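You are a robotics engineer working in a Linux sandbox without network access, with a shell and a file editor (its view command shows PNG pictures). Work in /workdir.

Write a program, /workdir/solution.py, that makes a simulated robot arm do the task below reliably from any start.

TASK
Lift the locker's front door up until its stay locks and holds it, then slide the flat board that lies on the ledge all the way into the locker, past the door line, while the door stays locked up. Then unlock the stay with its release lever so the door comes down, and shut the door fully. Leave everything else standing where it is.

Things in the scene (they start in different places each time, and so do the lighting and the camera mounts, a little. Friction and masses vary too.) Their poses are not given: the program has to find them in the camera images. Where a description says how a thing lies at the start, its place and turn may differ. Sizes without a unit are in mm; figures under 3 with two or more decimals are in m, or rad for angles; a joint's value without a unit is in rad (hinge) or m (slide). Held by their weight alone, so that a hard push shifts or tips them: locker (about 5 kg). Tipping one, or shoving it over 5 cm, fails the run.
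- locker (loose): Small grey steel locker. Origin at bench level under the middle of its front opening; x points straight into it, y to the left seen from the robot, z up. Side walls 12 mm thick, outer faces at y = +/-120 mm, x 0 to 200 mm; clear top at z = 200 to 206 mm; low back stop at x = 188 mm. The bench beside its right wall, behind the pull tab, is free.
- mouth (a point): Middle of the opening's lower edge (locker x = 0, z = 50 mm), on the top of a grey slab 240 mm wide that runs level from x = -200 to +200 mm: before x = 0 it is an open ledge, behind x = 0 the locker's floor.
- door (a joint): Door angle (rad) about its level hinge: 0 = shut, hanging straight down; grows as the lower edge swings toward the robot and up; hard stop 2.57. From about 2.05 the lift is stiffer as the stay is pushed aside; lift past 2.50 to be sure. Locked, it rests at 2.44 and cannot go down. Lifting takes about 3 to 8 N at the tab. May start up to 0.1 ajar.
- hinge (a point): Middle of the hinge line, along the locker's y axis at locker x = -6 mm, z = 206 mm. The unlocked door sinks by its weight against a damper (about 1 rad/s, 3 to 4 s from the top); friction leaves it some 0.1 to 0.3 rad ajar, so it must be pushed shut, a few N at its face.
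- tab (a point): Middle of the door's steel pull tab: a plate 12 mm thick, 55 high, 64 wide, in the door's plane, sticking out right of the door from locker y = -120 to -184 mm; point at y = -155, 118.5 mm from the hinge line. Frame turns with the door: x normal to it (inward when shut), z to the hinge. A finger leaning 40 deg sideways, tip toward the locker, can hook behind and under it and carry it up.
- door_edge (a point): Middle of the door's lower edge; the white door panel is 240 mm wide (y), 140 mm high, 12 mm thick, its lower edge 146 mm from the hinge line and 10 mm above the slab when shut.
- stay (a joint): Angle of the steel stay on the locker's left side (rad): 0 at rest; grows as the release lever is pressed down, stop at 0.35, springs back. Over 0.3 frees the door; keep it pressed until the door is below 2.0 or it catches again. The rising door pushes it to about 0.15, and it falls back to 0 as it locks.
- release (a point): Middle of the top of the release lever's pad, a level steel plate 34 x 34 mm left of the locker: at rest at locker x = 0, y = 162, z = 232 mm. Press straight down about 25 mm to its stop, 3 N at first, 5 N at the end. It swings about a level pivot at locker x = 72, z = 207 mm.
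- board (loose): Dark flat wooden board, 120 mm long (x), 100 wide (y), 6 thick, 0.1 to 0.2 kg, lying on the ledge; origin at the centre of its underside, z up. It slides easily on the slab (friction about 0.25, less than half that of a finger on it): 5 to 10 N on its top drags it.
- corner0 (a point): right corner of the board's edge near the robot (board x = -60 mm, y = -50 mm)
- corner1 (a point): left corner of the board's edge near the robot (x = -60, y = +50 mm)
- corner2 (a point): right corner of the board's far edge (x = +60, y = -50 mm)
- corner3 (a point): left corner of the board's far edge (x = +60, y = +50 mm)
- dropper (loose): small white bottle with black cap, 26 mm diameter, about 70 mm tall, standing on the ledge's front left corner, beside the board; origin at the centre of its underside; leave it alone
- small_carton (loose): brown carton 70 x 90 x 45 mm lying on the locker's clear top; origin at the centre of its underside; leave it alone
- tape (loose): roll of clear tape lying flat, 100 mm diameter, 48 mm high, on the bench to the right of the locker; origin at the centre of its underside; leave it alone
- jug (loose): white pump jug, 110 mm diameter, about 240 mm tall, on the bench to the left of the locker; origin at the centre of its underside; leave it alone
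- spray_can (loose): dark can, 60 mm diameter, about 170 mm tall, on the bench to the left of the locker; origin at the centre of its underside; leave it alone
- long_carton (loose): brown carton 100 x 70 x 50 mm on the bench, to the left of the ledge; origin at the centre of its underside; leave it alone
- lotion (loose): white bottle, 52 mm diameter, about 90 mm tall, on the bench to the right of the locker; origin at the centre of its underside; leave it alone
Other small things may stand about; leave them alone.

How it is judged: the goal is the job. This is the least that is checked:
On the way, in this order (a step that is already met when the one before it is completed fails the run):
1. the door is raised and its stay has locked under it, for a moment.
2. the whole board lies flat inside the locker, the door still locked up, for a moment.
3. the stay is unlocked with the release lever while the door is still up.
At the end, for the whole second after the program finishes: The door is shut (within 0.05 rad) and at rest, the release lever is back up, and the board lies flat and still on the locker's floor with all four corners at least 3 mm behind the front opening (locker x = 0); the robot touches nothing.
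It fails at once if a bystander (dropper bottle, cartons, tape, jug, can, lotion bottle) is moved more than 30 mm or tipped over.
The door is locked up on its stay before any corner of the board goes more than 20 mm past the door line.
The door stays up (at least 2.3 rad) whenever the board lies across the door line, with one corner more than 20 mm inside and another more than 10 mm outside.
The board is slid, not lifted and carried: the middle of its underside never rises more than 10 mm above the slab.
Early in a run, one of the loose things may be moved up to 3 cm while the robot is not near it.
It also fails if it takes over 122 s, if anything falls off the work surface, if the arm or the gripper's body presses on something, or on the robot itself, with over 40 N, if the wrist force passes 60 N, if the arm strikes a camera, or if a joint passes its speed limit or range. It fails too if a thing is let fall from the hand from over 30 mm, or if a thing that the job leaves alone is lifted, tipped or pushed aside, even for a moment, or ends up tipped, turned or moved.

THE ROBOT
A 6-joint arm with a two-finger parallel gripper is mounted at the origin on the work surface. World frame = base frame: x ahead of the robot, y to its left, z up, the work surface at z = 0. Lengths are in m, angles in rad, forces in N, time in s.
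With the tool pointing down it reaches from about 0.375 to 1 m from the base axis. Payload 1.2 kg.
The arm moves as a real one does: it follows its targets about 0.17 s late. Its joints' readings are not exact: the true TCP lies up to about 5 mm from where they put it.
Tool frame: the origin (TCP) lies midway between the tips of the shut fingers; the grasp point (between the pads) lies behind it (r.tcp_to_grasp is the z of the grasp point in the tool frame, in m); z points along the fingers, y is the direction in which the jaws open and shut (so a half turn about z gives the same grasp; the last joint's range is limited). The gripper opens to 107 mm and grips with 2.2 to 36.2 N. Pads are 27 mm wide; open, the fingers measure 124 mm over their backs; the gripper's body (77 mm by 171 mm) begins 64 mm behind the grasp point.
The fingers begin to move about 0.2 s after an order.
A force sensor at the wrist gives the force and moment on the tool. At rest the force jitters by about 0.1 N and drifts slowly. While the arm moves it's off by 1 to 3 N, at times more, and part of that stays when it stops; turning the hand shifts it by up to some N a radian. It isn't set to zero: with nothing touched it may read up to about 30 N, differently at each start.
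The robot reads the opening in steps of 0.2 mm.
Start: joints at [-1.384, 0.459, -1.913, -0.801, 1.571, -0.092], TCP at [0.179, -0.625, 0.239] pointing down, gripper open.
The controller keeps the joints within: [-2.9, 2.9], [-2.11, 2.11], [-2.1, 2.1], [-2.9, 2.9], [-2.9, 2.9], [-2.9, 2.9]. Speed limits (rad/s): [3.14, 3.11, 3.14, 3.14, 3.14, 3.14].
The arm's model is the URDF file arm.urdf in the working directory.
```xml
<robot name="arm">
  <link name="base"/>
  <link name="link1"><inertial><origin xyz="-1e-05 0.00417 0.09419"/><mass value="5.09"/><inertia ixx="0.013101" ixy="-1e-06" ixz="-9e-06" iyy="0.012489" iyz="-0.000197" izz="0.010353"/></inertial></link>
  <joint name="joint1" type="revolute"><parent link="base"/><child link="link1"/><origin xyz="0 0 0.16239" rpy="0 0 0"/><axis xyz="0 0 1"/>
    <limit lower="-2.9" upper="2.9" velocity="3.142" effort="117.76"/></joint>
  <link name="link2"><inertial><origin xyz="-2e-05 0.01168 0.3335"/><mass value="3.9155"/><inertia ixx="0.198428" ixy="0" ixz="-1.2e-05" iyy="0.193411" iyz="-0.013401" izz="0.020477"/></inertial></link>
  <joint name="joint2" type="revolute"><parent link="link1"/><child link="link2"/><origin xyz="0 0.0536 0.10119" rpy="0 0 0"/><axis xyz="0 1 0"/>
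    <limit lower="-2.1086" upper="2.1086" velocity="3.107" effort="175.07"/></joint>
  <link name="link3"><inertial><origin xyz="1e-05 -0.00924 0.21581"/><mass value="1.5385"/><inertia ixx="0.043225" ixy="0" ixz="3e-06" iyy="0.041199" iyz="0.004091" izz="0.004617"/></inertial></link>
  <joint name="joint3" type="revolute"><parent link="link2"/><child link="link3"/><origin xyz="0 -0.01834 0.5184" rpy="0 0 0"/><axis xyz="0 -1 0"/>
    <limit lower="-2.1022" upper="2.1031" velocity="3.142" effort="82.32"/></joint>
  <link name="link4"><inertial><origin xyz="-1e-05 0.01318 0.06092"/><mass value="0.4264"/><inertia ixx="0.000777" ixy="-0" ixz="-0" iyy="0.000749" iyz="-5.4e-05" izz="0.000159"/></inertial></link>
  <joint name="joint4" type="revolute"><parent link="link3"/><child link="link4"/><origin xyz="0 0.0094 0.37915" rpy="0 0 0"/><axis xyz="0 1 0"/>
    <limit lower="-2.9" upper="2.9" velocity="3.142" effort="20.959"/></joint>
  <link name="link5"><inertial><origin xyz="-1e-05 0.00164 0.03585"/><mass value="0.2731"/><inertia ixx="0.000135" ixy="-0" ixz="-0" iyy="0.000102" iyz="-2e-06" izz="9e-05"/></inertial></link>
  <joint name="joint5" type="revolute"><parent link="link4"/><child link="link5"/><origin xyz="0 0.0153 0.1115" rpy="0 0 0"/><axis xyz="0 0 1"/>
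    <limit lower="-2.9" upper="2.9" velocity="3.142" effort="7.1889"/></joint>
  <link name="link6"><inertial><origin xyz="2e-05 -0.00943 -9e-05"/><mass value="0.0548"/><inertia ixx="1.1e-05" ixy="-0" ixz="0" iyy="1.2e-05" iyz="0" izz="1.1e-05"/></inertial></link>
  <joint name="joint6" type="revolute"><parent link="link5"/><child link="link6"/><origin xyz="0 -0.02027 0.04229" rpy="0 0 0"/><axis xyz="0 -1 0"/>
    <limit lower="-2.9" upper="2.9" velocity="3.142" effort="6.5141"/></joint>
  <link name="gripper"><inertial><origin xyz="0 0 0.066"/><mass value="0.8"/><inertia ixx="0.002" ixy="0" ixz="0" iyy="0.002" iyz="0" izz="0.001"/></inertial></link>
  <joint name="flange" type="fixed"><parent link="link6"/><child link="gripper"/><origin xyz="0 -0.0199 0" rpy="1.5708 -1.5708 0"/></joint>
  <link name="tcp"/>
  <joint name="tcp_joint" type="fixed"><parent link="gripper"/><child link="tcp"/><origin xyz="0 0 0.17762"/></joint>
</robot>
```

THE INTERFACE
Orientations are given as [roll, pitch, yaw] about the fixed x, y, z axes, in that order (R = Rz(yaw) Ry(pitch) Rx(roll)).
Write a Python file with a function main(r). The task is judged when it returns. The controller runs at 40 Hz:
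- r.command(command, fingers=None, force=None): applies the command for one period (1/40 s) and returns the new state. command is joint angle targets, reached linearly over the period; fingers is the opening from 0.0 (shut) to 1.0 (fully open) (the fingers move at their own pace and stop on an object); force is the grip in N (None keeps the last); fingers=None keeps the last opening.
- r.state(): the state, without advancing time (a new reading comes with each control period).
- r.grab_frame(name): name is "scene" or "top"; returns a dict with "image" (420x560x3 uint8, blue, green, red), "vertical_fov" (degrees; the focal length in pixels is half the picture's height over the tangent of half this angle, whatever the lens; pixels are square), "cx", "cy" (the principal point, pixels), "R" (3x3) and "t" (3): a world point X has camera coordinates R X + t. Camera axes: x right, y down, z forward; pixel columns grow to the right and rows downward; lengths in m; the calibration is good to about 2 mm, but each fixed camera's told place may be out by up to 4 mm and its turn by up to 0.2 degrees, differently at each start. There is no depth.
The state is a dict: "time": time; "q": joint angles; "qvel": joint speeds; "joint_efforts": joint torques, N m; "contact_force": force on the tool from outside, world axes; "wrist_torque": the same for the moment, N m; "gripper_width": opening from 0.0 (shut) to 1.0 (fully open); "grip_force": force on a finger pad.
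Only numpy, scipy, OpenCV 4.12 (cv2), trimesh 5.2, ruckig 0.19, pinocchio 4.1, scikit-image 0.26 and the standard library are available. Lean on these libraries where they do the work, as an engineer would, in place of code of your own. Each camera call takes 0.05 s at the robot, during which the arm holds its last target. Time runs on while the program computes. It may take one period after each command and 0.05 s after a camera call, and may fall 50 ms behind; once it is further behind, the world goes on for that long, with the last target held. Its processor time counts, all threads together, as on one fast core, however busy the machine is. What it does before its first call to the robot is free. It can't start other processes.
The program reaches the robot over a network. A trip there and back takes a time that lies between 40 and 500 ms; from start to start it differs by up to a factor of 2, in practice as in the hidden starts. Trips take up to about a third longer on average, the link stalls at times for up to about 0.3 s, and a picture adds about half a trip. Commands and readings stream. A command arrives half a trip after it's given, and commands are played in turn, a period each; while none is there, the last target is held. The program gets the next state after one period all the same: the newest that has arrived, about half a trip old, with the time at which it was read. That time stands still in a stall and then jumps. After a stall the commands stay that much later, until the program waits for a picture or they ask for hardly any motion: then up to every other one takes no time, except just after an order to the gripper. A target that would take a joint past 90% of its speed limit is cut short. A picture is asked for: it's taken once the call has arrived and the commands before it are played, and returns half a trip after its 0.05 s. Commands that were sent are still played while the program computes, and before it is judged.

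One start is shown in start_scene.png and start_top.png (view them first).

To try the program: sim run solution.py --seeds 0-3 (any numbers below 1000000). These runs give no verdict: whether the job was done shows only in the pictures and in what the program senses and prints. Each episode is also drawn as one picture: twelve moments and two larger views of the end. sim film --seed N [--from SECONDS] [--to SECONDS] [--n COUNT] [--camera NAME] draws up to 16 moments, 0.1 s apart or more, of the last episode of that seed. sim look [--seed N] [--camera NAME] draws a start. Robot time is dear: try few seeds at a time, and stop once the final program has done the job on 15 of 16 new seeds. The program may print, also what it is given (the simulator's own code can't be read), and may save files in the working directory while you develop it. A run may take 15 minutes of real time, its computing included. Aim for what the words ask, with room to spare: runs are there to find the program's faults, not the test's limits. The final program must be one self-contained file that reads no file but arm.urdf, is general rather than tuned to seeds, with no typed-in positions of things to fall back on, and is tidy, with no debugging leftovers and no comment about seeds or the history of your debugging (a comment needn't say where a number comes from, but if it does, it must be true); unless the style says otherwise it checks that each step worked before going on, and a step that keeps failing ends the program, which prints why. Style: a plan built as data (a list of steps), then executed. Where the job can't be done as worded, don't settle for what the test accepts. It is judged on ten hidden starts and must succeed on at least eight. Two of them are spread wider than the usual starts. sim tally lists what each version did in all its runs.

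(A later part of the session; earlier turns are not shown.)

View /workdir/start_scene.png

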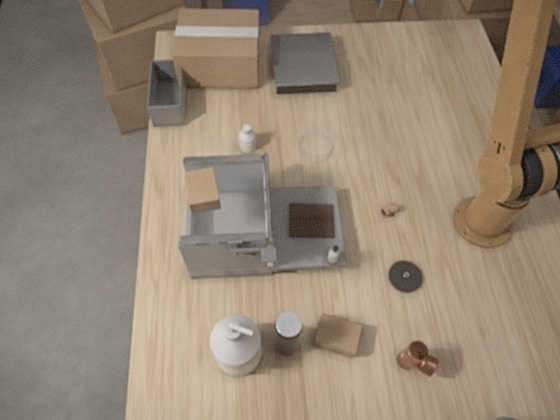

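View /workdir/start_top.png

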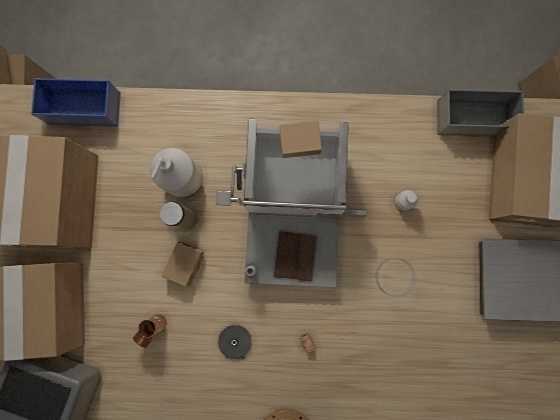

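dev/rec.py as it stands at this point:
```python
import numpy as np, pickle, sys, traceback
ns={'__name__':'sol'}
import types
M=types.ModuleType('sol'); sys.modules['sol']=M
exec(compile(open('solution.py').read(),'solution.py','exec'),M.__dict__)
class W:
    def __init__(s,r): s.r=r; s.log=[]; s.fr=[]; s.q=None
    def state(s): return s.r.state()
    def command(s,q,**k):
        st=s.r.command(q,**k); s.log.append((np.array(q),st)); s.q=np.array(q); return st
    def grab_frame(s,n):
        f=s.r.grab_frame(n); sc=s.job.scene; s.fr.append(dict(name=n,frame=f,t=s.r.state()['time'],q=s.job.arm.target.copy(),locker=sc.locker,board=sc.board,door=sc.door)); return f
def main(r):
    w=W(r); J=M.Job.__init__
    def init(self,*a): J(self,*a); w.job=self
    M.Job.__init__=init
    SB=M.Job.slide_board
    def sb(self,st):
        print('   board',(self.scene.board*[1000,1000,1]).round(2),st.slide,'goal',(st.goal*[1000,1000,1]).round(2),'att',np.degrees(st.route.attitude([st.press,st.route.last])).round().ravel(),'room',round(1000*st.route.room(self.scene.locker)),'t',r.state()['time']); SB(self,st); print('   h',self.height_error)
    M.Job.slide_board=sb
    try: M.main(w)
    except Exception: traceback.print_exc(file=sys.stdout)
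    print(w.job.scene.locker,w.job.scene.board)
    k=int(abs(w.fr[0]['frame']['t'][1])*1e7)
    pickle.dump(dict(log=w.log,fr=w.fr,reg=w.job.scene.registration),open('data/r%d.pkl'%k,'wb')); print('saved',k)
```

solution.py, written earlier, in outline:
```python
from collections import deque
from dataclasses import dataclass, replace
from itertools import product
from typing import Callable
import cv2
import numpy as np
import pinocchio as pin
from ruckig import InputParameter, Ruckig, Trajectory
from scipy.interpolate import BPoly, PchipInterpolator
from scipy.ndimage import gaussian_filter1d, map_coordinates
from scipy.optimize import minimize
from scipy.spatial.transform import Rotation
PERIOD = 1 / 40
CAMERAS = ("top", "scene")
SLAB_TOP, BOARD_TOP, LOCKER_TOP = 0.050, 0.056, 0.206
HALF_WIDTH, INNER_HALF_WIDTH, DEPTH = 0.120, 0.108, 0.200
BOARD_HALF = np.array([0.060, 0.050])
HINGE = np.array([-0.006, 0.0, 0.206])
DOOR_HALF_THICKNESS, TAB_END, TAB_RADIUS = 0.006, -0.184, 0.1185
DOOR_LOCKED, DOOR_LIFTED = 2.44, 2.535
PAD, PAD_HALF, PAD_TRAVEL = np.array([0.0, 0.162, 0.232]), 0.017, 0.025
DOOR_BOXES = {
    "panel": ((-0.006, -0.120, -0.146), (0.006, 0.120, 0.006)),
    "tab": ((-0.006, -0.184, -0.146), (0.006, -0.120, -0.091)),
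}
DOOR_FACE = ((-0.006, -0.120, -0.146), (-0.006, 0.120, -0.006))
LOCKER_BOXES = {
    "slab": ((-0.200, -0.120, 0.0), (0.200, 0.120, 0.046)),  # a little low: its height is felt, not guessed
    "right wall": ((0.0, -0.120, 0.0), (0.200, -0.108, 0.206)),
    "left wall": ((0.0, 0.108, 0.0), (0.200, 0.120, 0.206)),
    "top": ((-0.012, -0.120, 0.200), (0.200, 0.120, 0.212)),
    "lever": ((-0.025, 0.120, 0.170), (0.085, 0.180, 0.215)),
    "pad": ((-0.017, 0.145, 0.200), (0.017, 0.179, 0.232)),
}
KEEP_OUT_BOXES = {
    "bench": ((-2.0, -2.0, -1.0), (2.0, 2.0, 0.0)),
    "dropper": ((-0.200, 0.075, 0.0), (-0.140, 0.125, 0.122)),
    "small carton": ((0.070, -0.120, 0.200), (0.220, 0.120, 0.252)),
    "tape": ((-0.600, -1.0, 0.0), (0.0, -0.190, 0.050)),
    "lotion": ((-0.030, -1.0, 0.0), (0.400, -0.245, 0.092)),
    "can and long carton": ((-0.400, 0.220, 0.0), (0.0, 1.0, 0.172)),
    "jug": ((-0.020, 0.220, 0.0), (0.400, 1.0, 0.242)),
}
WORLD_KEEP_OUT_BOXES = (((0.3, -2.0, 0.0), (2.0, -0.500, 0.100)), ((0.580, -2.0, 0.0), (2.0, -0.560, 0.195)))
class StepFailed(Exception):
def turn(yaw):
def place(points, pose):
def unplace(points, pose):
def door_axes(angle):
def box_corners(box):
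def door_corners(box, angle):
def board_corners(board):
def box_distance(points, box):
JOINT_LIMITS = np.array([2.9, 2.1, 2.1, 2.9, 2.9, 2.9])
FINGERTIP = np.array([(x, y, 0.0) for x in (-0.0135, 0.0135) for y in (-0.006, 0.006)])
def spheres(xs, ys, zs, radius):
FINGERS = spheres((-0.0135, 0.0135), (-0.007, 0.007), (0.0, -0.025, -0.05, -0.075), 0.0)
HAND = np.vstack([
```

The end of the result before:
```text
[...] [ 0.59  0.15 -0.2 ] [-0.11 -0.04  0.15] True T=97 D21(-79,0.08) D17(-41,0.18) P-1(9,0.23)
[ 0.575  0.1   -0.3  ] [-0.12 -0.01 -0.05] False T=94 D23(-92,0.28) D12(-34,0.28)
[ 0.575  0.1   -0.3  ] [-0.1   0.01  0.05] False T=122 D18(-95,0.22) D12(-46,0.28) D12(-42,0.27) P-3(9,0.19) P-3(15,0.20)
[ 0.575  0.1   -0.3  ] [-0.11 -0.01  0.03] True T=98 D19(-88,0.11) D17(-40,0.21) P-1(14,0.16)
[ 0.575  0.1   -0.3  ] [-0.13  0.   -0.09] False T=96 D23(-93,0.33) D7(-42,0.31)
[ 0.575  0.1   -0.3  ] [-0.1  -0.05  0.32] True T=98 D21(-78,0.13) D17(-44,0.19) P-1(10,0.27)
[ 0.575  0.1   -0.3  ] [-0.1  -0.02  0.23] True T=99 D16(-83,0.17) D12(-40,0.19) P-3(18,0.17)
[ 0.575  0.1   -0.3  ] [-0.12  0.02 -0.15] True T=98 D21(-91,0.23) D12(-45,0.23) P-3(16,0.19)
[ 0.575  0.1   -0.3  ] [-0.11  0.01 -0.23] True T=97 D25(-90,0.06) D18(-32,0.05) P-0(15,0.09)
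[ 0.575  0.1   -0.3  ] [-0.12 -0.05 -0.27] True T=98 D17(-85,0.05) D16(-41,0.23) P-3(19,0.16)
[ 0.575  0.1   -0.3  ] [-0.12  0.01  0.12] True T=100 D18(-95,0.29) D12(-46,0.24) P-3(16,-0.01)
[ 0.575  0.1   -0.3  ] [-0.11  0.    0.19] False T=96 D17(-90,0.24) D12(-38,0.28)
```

```bash
cd /workdir && sim run dev/rec.py --seeds 100-101
```

```text
seed 100: ran (98.36 s, 12.22 s of it while the program computed)
  peaks (forces smoothed over 0.04 s; joint_speed as a share of its limit): {'wrist_N': 15.72, 'joint_speed': 0.57}
  printed:
      1.2 s  done: find the locker, its door and the board
     20.4 s  done: lift the door onto its stay
     21.2 s  done: find the board again
       board [-96.13  -5.15   0.11] Slide(grip=(-0.032, 0.008), depth=-0.068, wall_gap=0.014, penalty=0.0, skew_cost=30.0) goal [  3.51 -39.48   0.14] att [64. 83. 76. 60.] room 18 t 25.075
       h 0.0009944415444965464
     39.9 s  done: draw the board into the opening
       board [ -0.38 -29.98   0.39] Slide(grip=(-0.044, 0.02), depth=-0.04, wall_gap=0.004, penalty=3.0, skew_cost=150.0) goal [ 34.75 -37.11   0.36] att [79. 64. 80. 60.] room 9 t 43.8417
       h 0.0014803969758835122
       board [ 33.99 -36.77   0.34] Slide(grip=(-0.061, 0.02), depth=0.013, wall_gap=0.007, penalty=4.0, skew_cost=30.0) goal [ 85.52 -36.02   0.24] att [72. 60. 80. 52.] room -2 t 54.675
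       h 0.001468107978347056
     64.7 s  done: slide the board all the way in
     68.1 s  done: take the hand out from under the door
     82.6 s  done: press the release lever
     96.2 s  done: push the door shut
     96.9 s  done: confirm that the board is inside
    Finished: door at 0.004 rad, board 15 mm behind the door line.
    [ 0.58374817  0.11865283 -0.18558113] [ 0.08732147 -0.03083387  0.31730954]
    saved 6024674
seed 101: ran (84.99 s, 4.35 s of it while the program computed)
  peaks (forces smoothed over 0.04 s; joint_speed as a share of its limit): {'wrist_N': 19.32, 'joint_speed': 0.58}
  printed:
      1.5 s  done: find the locker, its door and the board
     19.9 s  done: lift the door onto its stay
     20.9 s  done: find the board again
       board [-117.06   -9.45   -0.  ] Slide(grip=(-0.032, 0.016), depth=-0.068, wall_gap=0.014, penalty=0.0, skew_cost=30.0) goal [ -0.71 -48.96  -0.16] att [60. 44. 72. 44.] room 26 t 22.25
       h 0.001193885698946256
     40.1 s  done: draw the board into the opening
       board [ -6.49 -45.17  -0.22] Slide(grip=(-0.044, -0.01), depth=0.019, wall_gap=0.007, penalty=0.0, skew_cost=30.0) goal [ 8.227e+01 -5.402e+01 -7.000e-02] att [69. 35. 76.  0.] room 20 t 41.4083
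       h 0.0018791389019025741
     53.0 s  done: slide the board all the way in
     56.5 s  done: take the hand out from under the door
     71.1 s  done: press the release lever
     82.5 s  done: push the door shut
     83.5 s  done: confirm that the board is inside
    Finished: door at 0.024 rad, board 13 mm behind the door line.
    [ 0.63514124 -0.0268963   0.03762371] [ 0.07478735 -0.0548989  -0.02685727]
    saved 5847913
seed 100 drawn, picture: /workdir/pics/film_37_100.png
seed 101 drawn, picture: /workdir/pics/film_37_101.png
2 run
```

```bash
cd /workdir && python dev/an.py 6024674; cp pics/f.png pics/f1.png; python dev/an.py 5847913
```

View /workdir/pics/f.png

View /workdir/pics/f1.png

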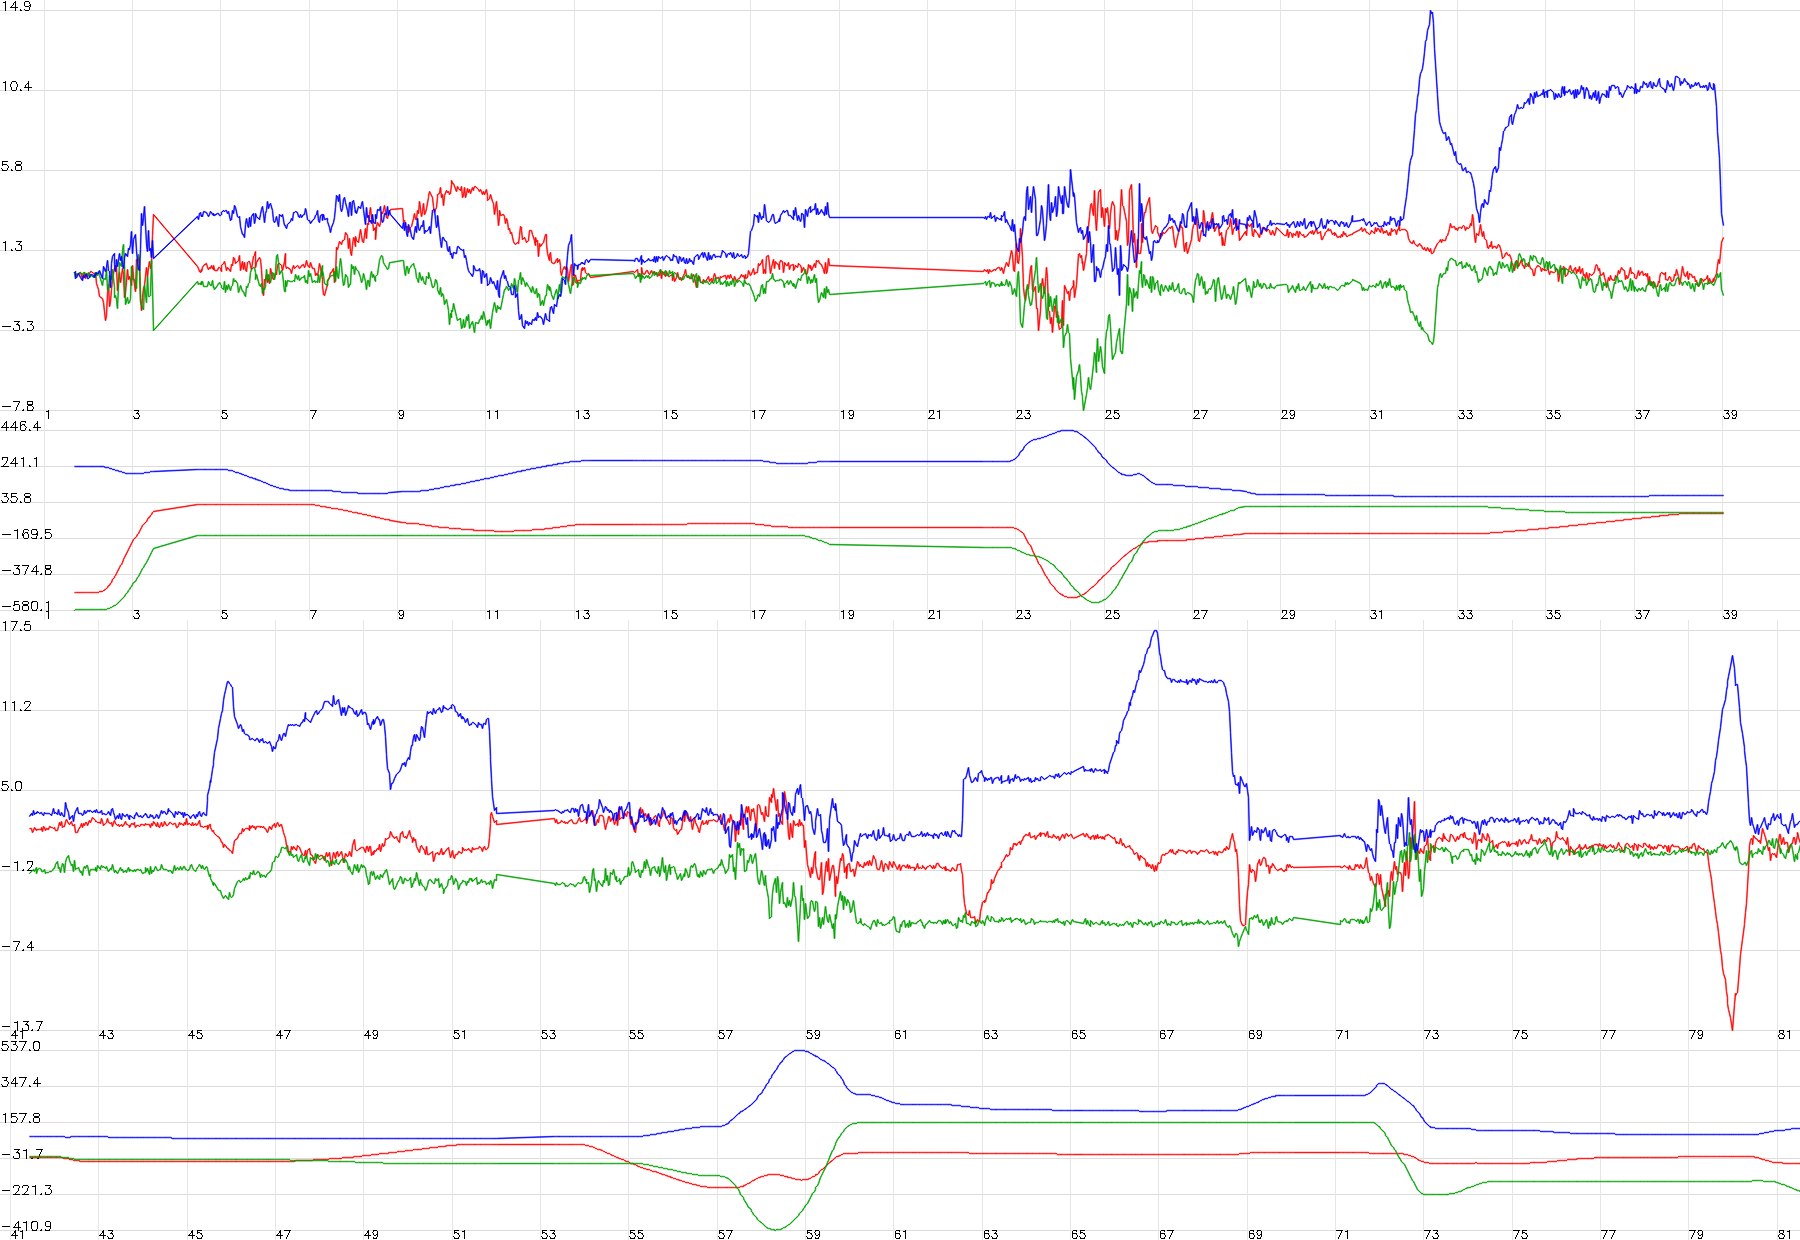

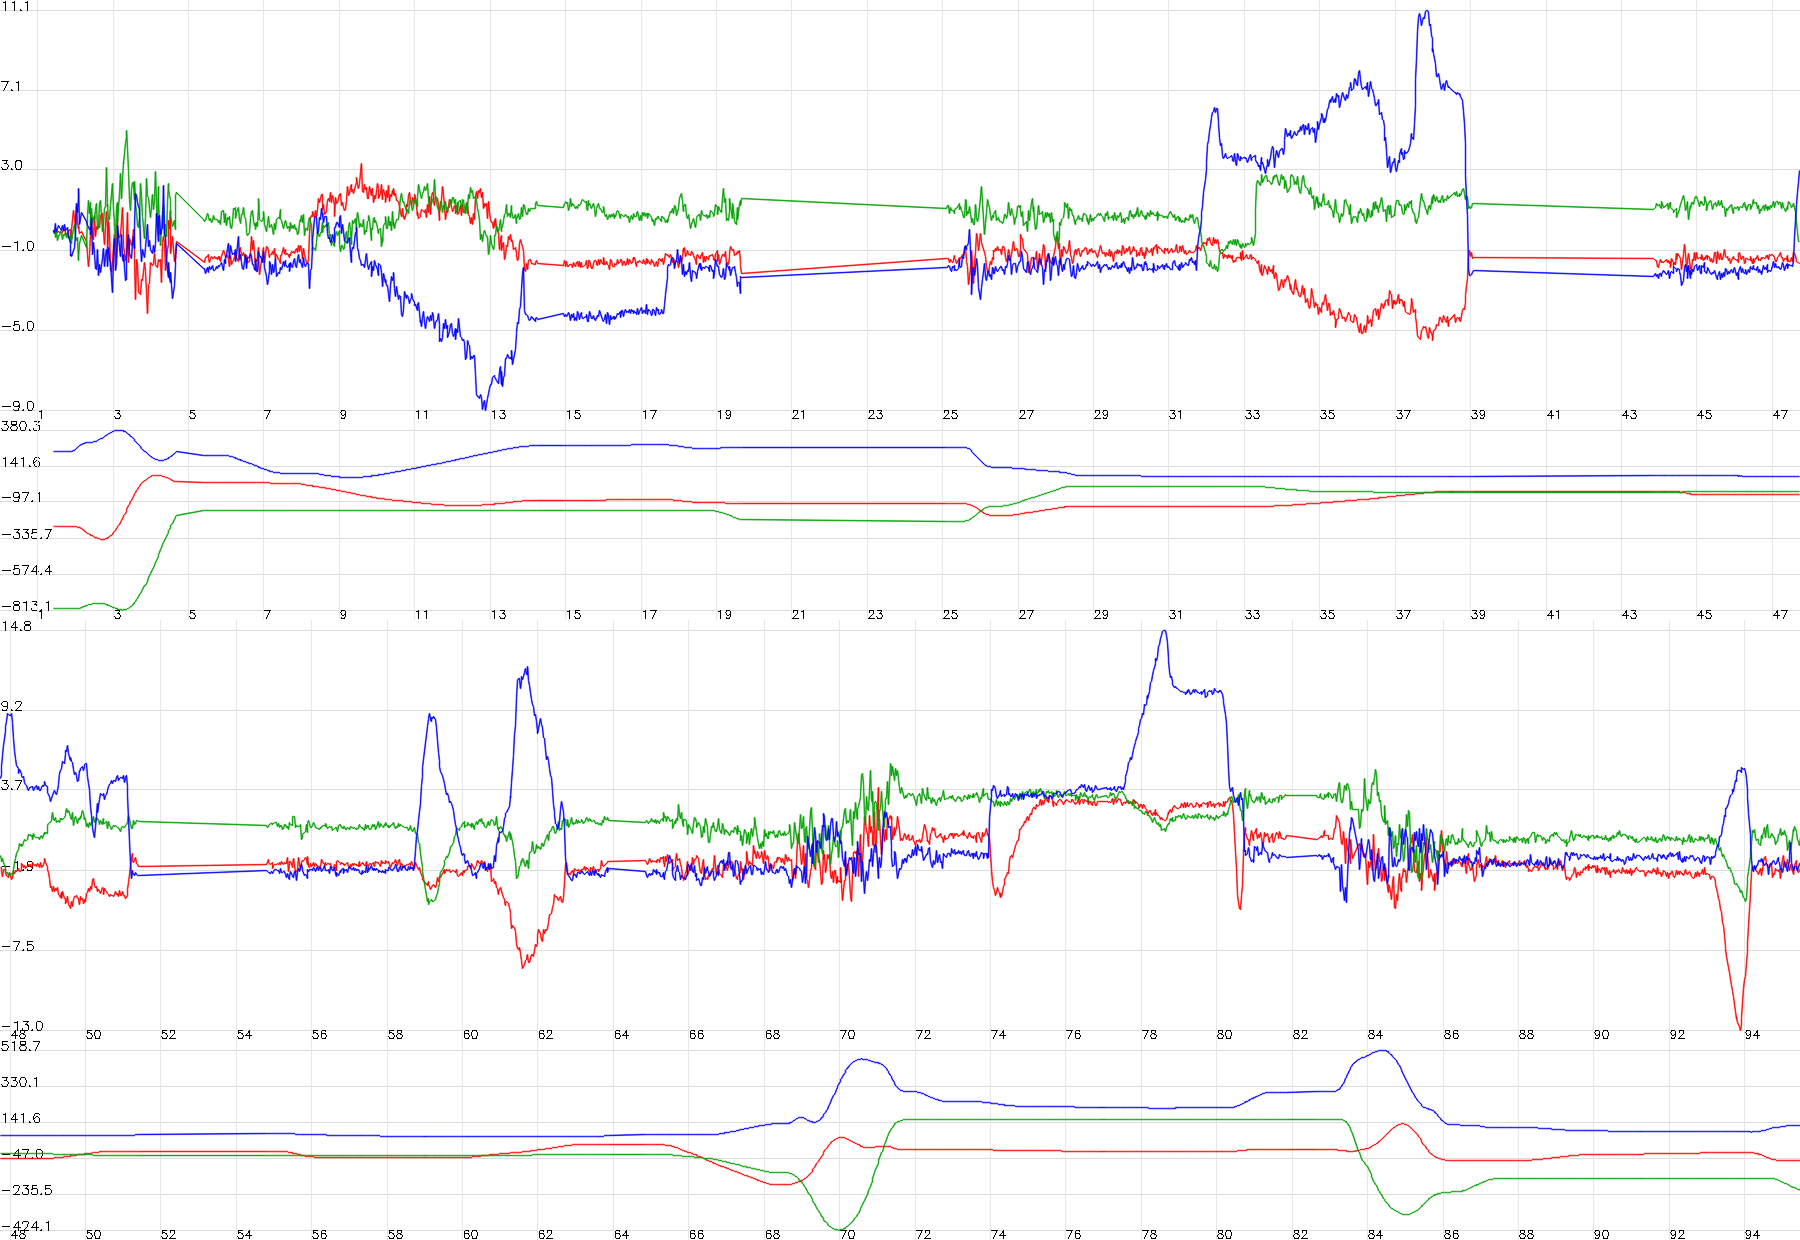

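```bash
cd /workdir && cat > dev/door.py <<'EOF'
import sys,os,pickle,glob; sys.path.insert(0,'/workdir'); os.chdir('/workdir')
import solution as S, numpy as np, cv2
K=S.KINEMATICS; ims=[]
A_=np.arange(-.06,.101,.01)
for fn in sorted(glob.glob('data/r*.pkl')):
    D=pickle.load(open(fn,'rb')); fr=D['fr']
    for i in (len(fr)-4,len(fr)-2):
        class A: kinematics=K; target=fr[i]['q']
        class R:
            def grab_frame(n): return fr[i+(n!='top')]['frame']
        sc=S.Scene(R,A); sc.registration=D['reg']; sc.locker=fr[i]['locker']; sc.update(); sc.find_door(-.06,.5)
        P=[np.array([S.door_match(v,sc.locker,a) for a in A_]) for v in sc.views]
        print(fn[6:13],round(sc.door,3),[round(A_[p.argmax()],2) for p in P],sc.locker.round(4))
        if '5847913' in fn:
            for p in P: print(p.round().astype(int))
            row=[]
            for v,f in zip(sc.views,fr[i:i+2]):
                c=v.pixels(S.place([-.01,-.03,.13],sc.locker)).astype(int); im=cv2.resize(f['frame']['image'][c[1]-80:c[1]+80,c[0]-80:c[0]+80],None,fx=5,fy=5,interpolation=cv2.INTER_CUBIC)
                for b in S.DOOR_BOXES.values():
                    for p in (v.pixels(S.place(S.door_corners(b,0.),sc.locker))-c+80+.5)*5-.5: cv2.circle(im,tuple(p.round().astype(int)),2,(0,0,255),-1)
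                row.append(im)
            ims.append(np.hstack(row))
cv2.imwrite('pics/z.png',ims[0])
EOF
python dev/door.py
```

View /workdir/pics/z.png

```text
5835140 0.004 [np.float64(0.01), np.float64(0.0)] [ 0.6211 -0.1244 -0.1449]
5835140 0.004 [np.float64(0.01), np.float64(0.0)] [ 0.6213 -0.1245 -0.1445]
5847913 0.024 [np.float64(0.01), np.float64(0.05)] [ 0.6351 -0.0268  0.0378]
[-17   0  17  32  46  56  60  63  59  38  29  33  27  12   0  -4   0]
[ 61  65  72  78  84  83  80  73  83 101 109 120 114  97  78  62  55]
5847913 0.024 [np.float64(0.01), np.float64(0.05)] [ 0.6351 -0.0269  0.0376]
[-16   1  18  34  47  57  61  64  60  40  28  32  27  12  -1  -5   0]
[ 61  63  70  77  83  83  79  73  81  99 107 117 112  97  78  60  55]
5892538 0.18 [np.float64(0.1), np.float64(0.0)] [0.6224 0.064  0.0329]
5892538 0.004 [np.float64(0.0), np.float64(0.01)] [0.6219 0.0645 0.0293]
5964725 -0.004 [np.float64(0.0), np.float64(0.0)] [ 0.6025  0.0389 -0.1834]
5964725 -0.004 [np.float64(0.0), np.float64(0.0)] [ 0.6025  0.039  -0.1835]
5990668 0.008 [np.float64(0.0), np.float64(0.01)] [ 0.6261  0.148  -0.0783]
5990668 0.012 [np.float64(0.0), np.float64(0.01)] [ 0.6261  0.148  -0.0783]
6024674 0.004 [np.float64(0.0), np.float64(0.01)] [ 0.5835  0.1187 -0.1865]
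6024674 0.008 [np.float64(0.0), np.float64(0.01)] [ 0.5837  0.1187 -0.1856]
6056629 -0.008 [np.float64(-0.01), np.float64(0.1)] [0.6115 0.1196 0.1118]
6056629 -0.008 [np.float64(-0.01), np.float64(0.1)] [0.6114 0.1195 0.1124]
6069633 0.0 [np.float64(0.0), np.float64(0.0)] [ 0.6041 -0.0646 -0.1104]
6069633 0.0 [np.float64(0.0), np.float64(0.0)] [ 0.6041 -0.0647 -0.1103]
6080984 -0.012 [np.float64(-0.01), np.float64(-0.01)] [ 0.6149  0.0389 -0.1869]
6080984 -0.012 [np.float64(-0.01), np.float64(-0.01)] [ 0.6148  0.0391 -0.1869]
6102388 0.008 [np.float64(0.01), np.float64(0.01)] [ 0.6355  0.0617 -0.1894]
6102388 0.008 [np.float64(0.01), np.float64(0.01)] [ 0.6355  0.0617 -0.189 ]
6123706 -0.008 [np.float64(-0.01), np.float64(-0.01)] [ 0.599  -0.0672 -0.0509]
6123706 -0.008 [np.float64(-0.01), np.float64(-0.01)] [ 0.599  -0.0672 -0.0511]
6144023 -0.008 [np.float64(-0.01), np.float64(-0.01)] [ 0.6513  0.0444 -0.1787]
6144023 -0.008 [np.float64(-0.01), np.float64(-0.01)] [ 0.6515  0.0445 -0.1785]
6161442 0.012 [np.float64(0.01), np.float64(0.04)] [0.6199 0.0149 0.1254]
6161442 0.016 [np.float64(0.01), np.float64(0.04)] [0.6199 0.0149 0.1251]
```

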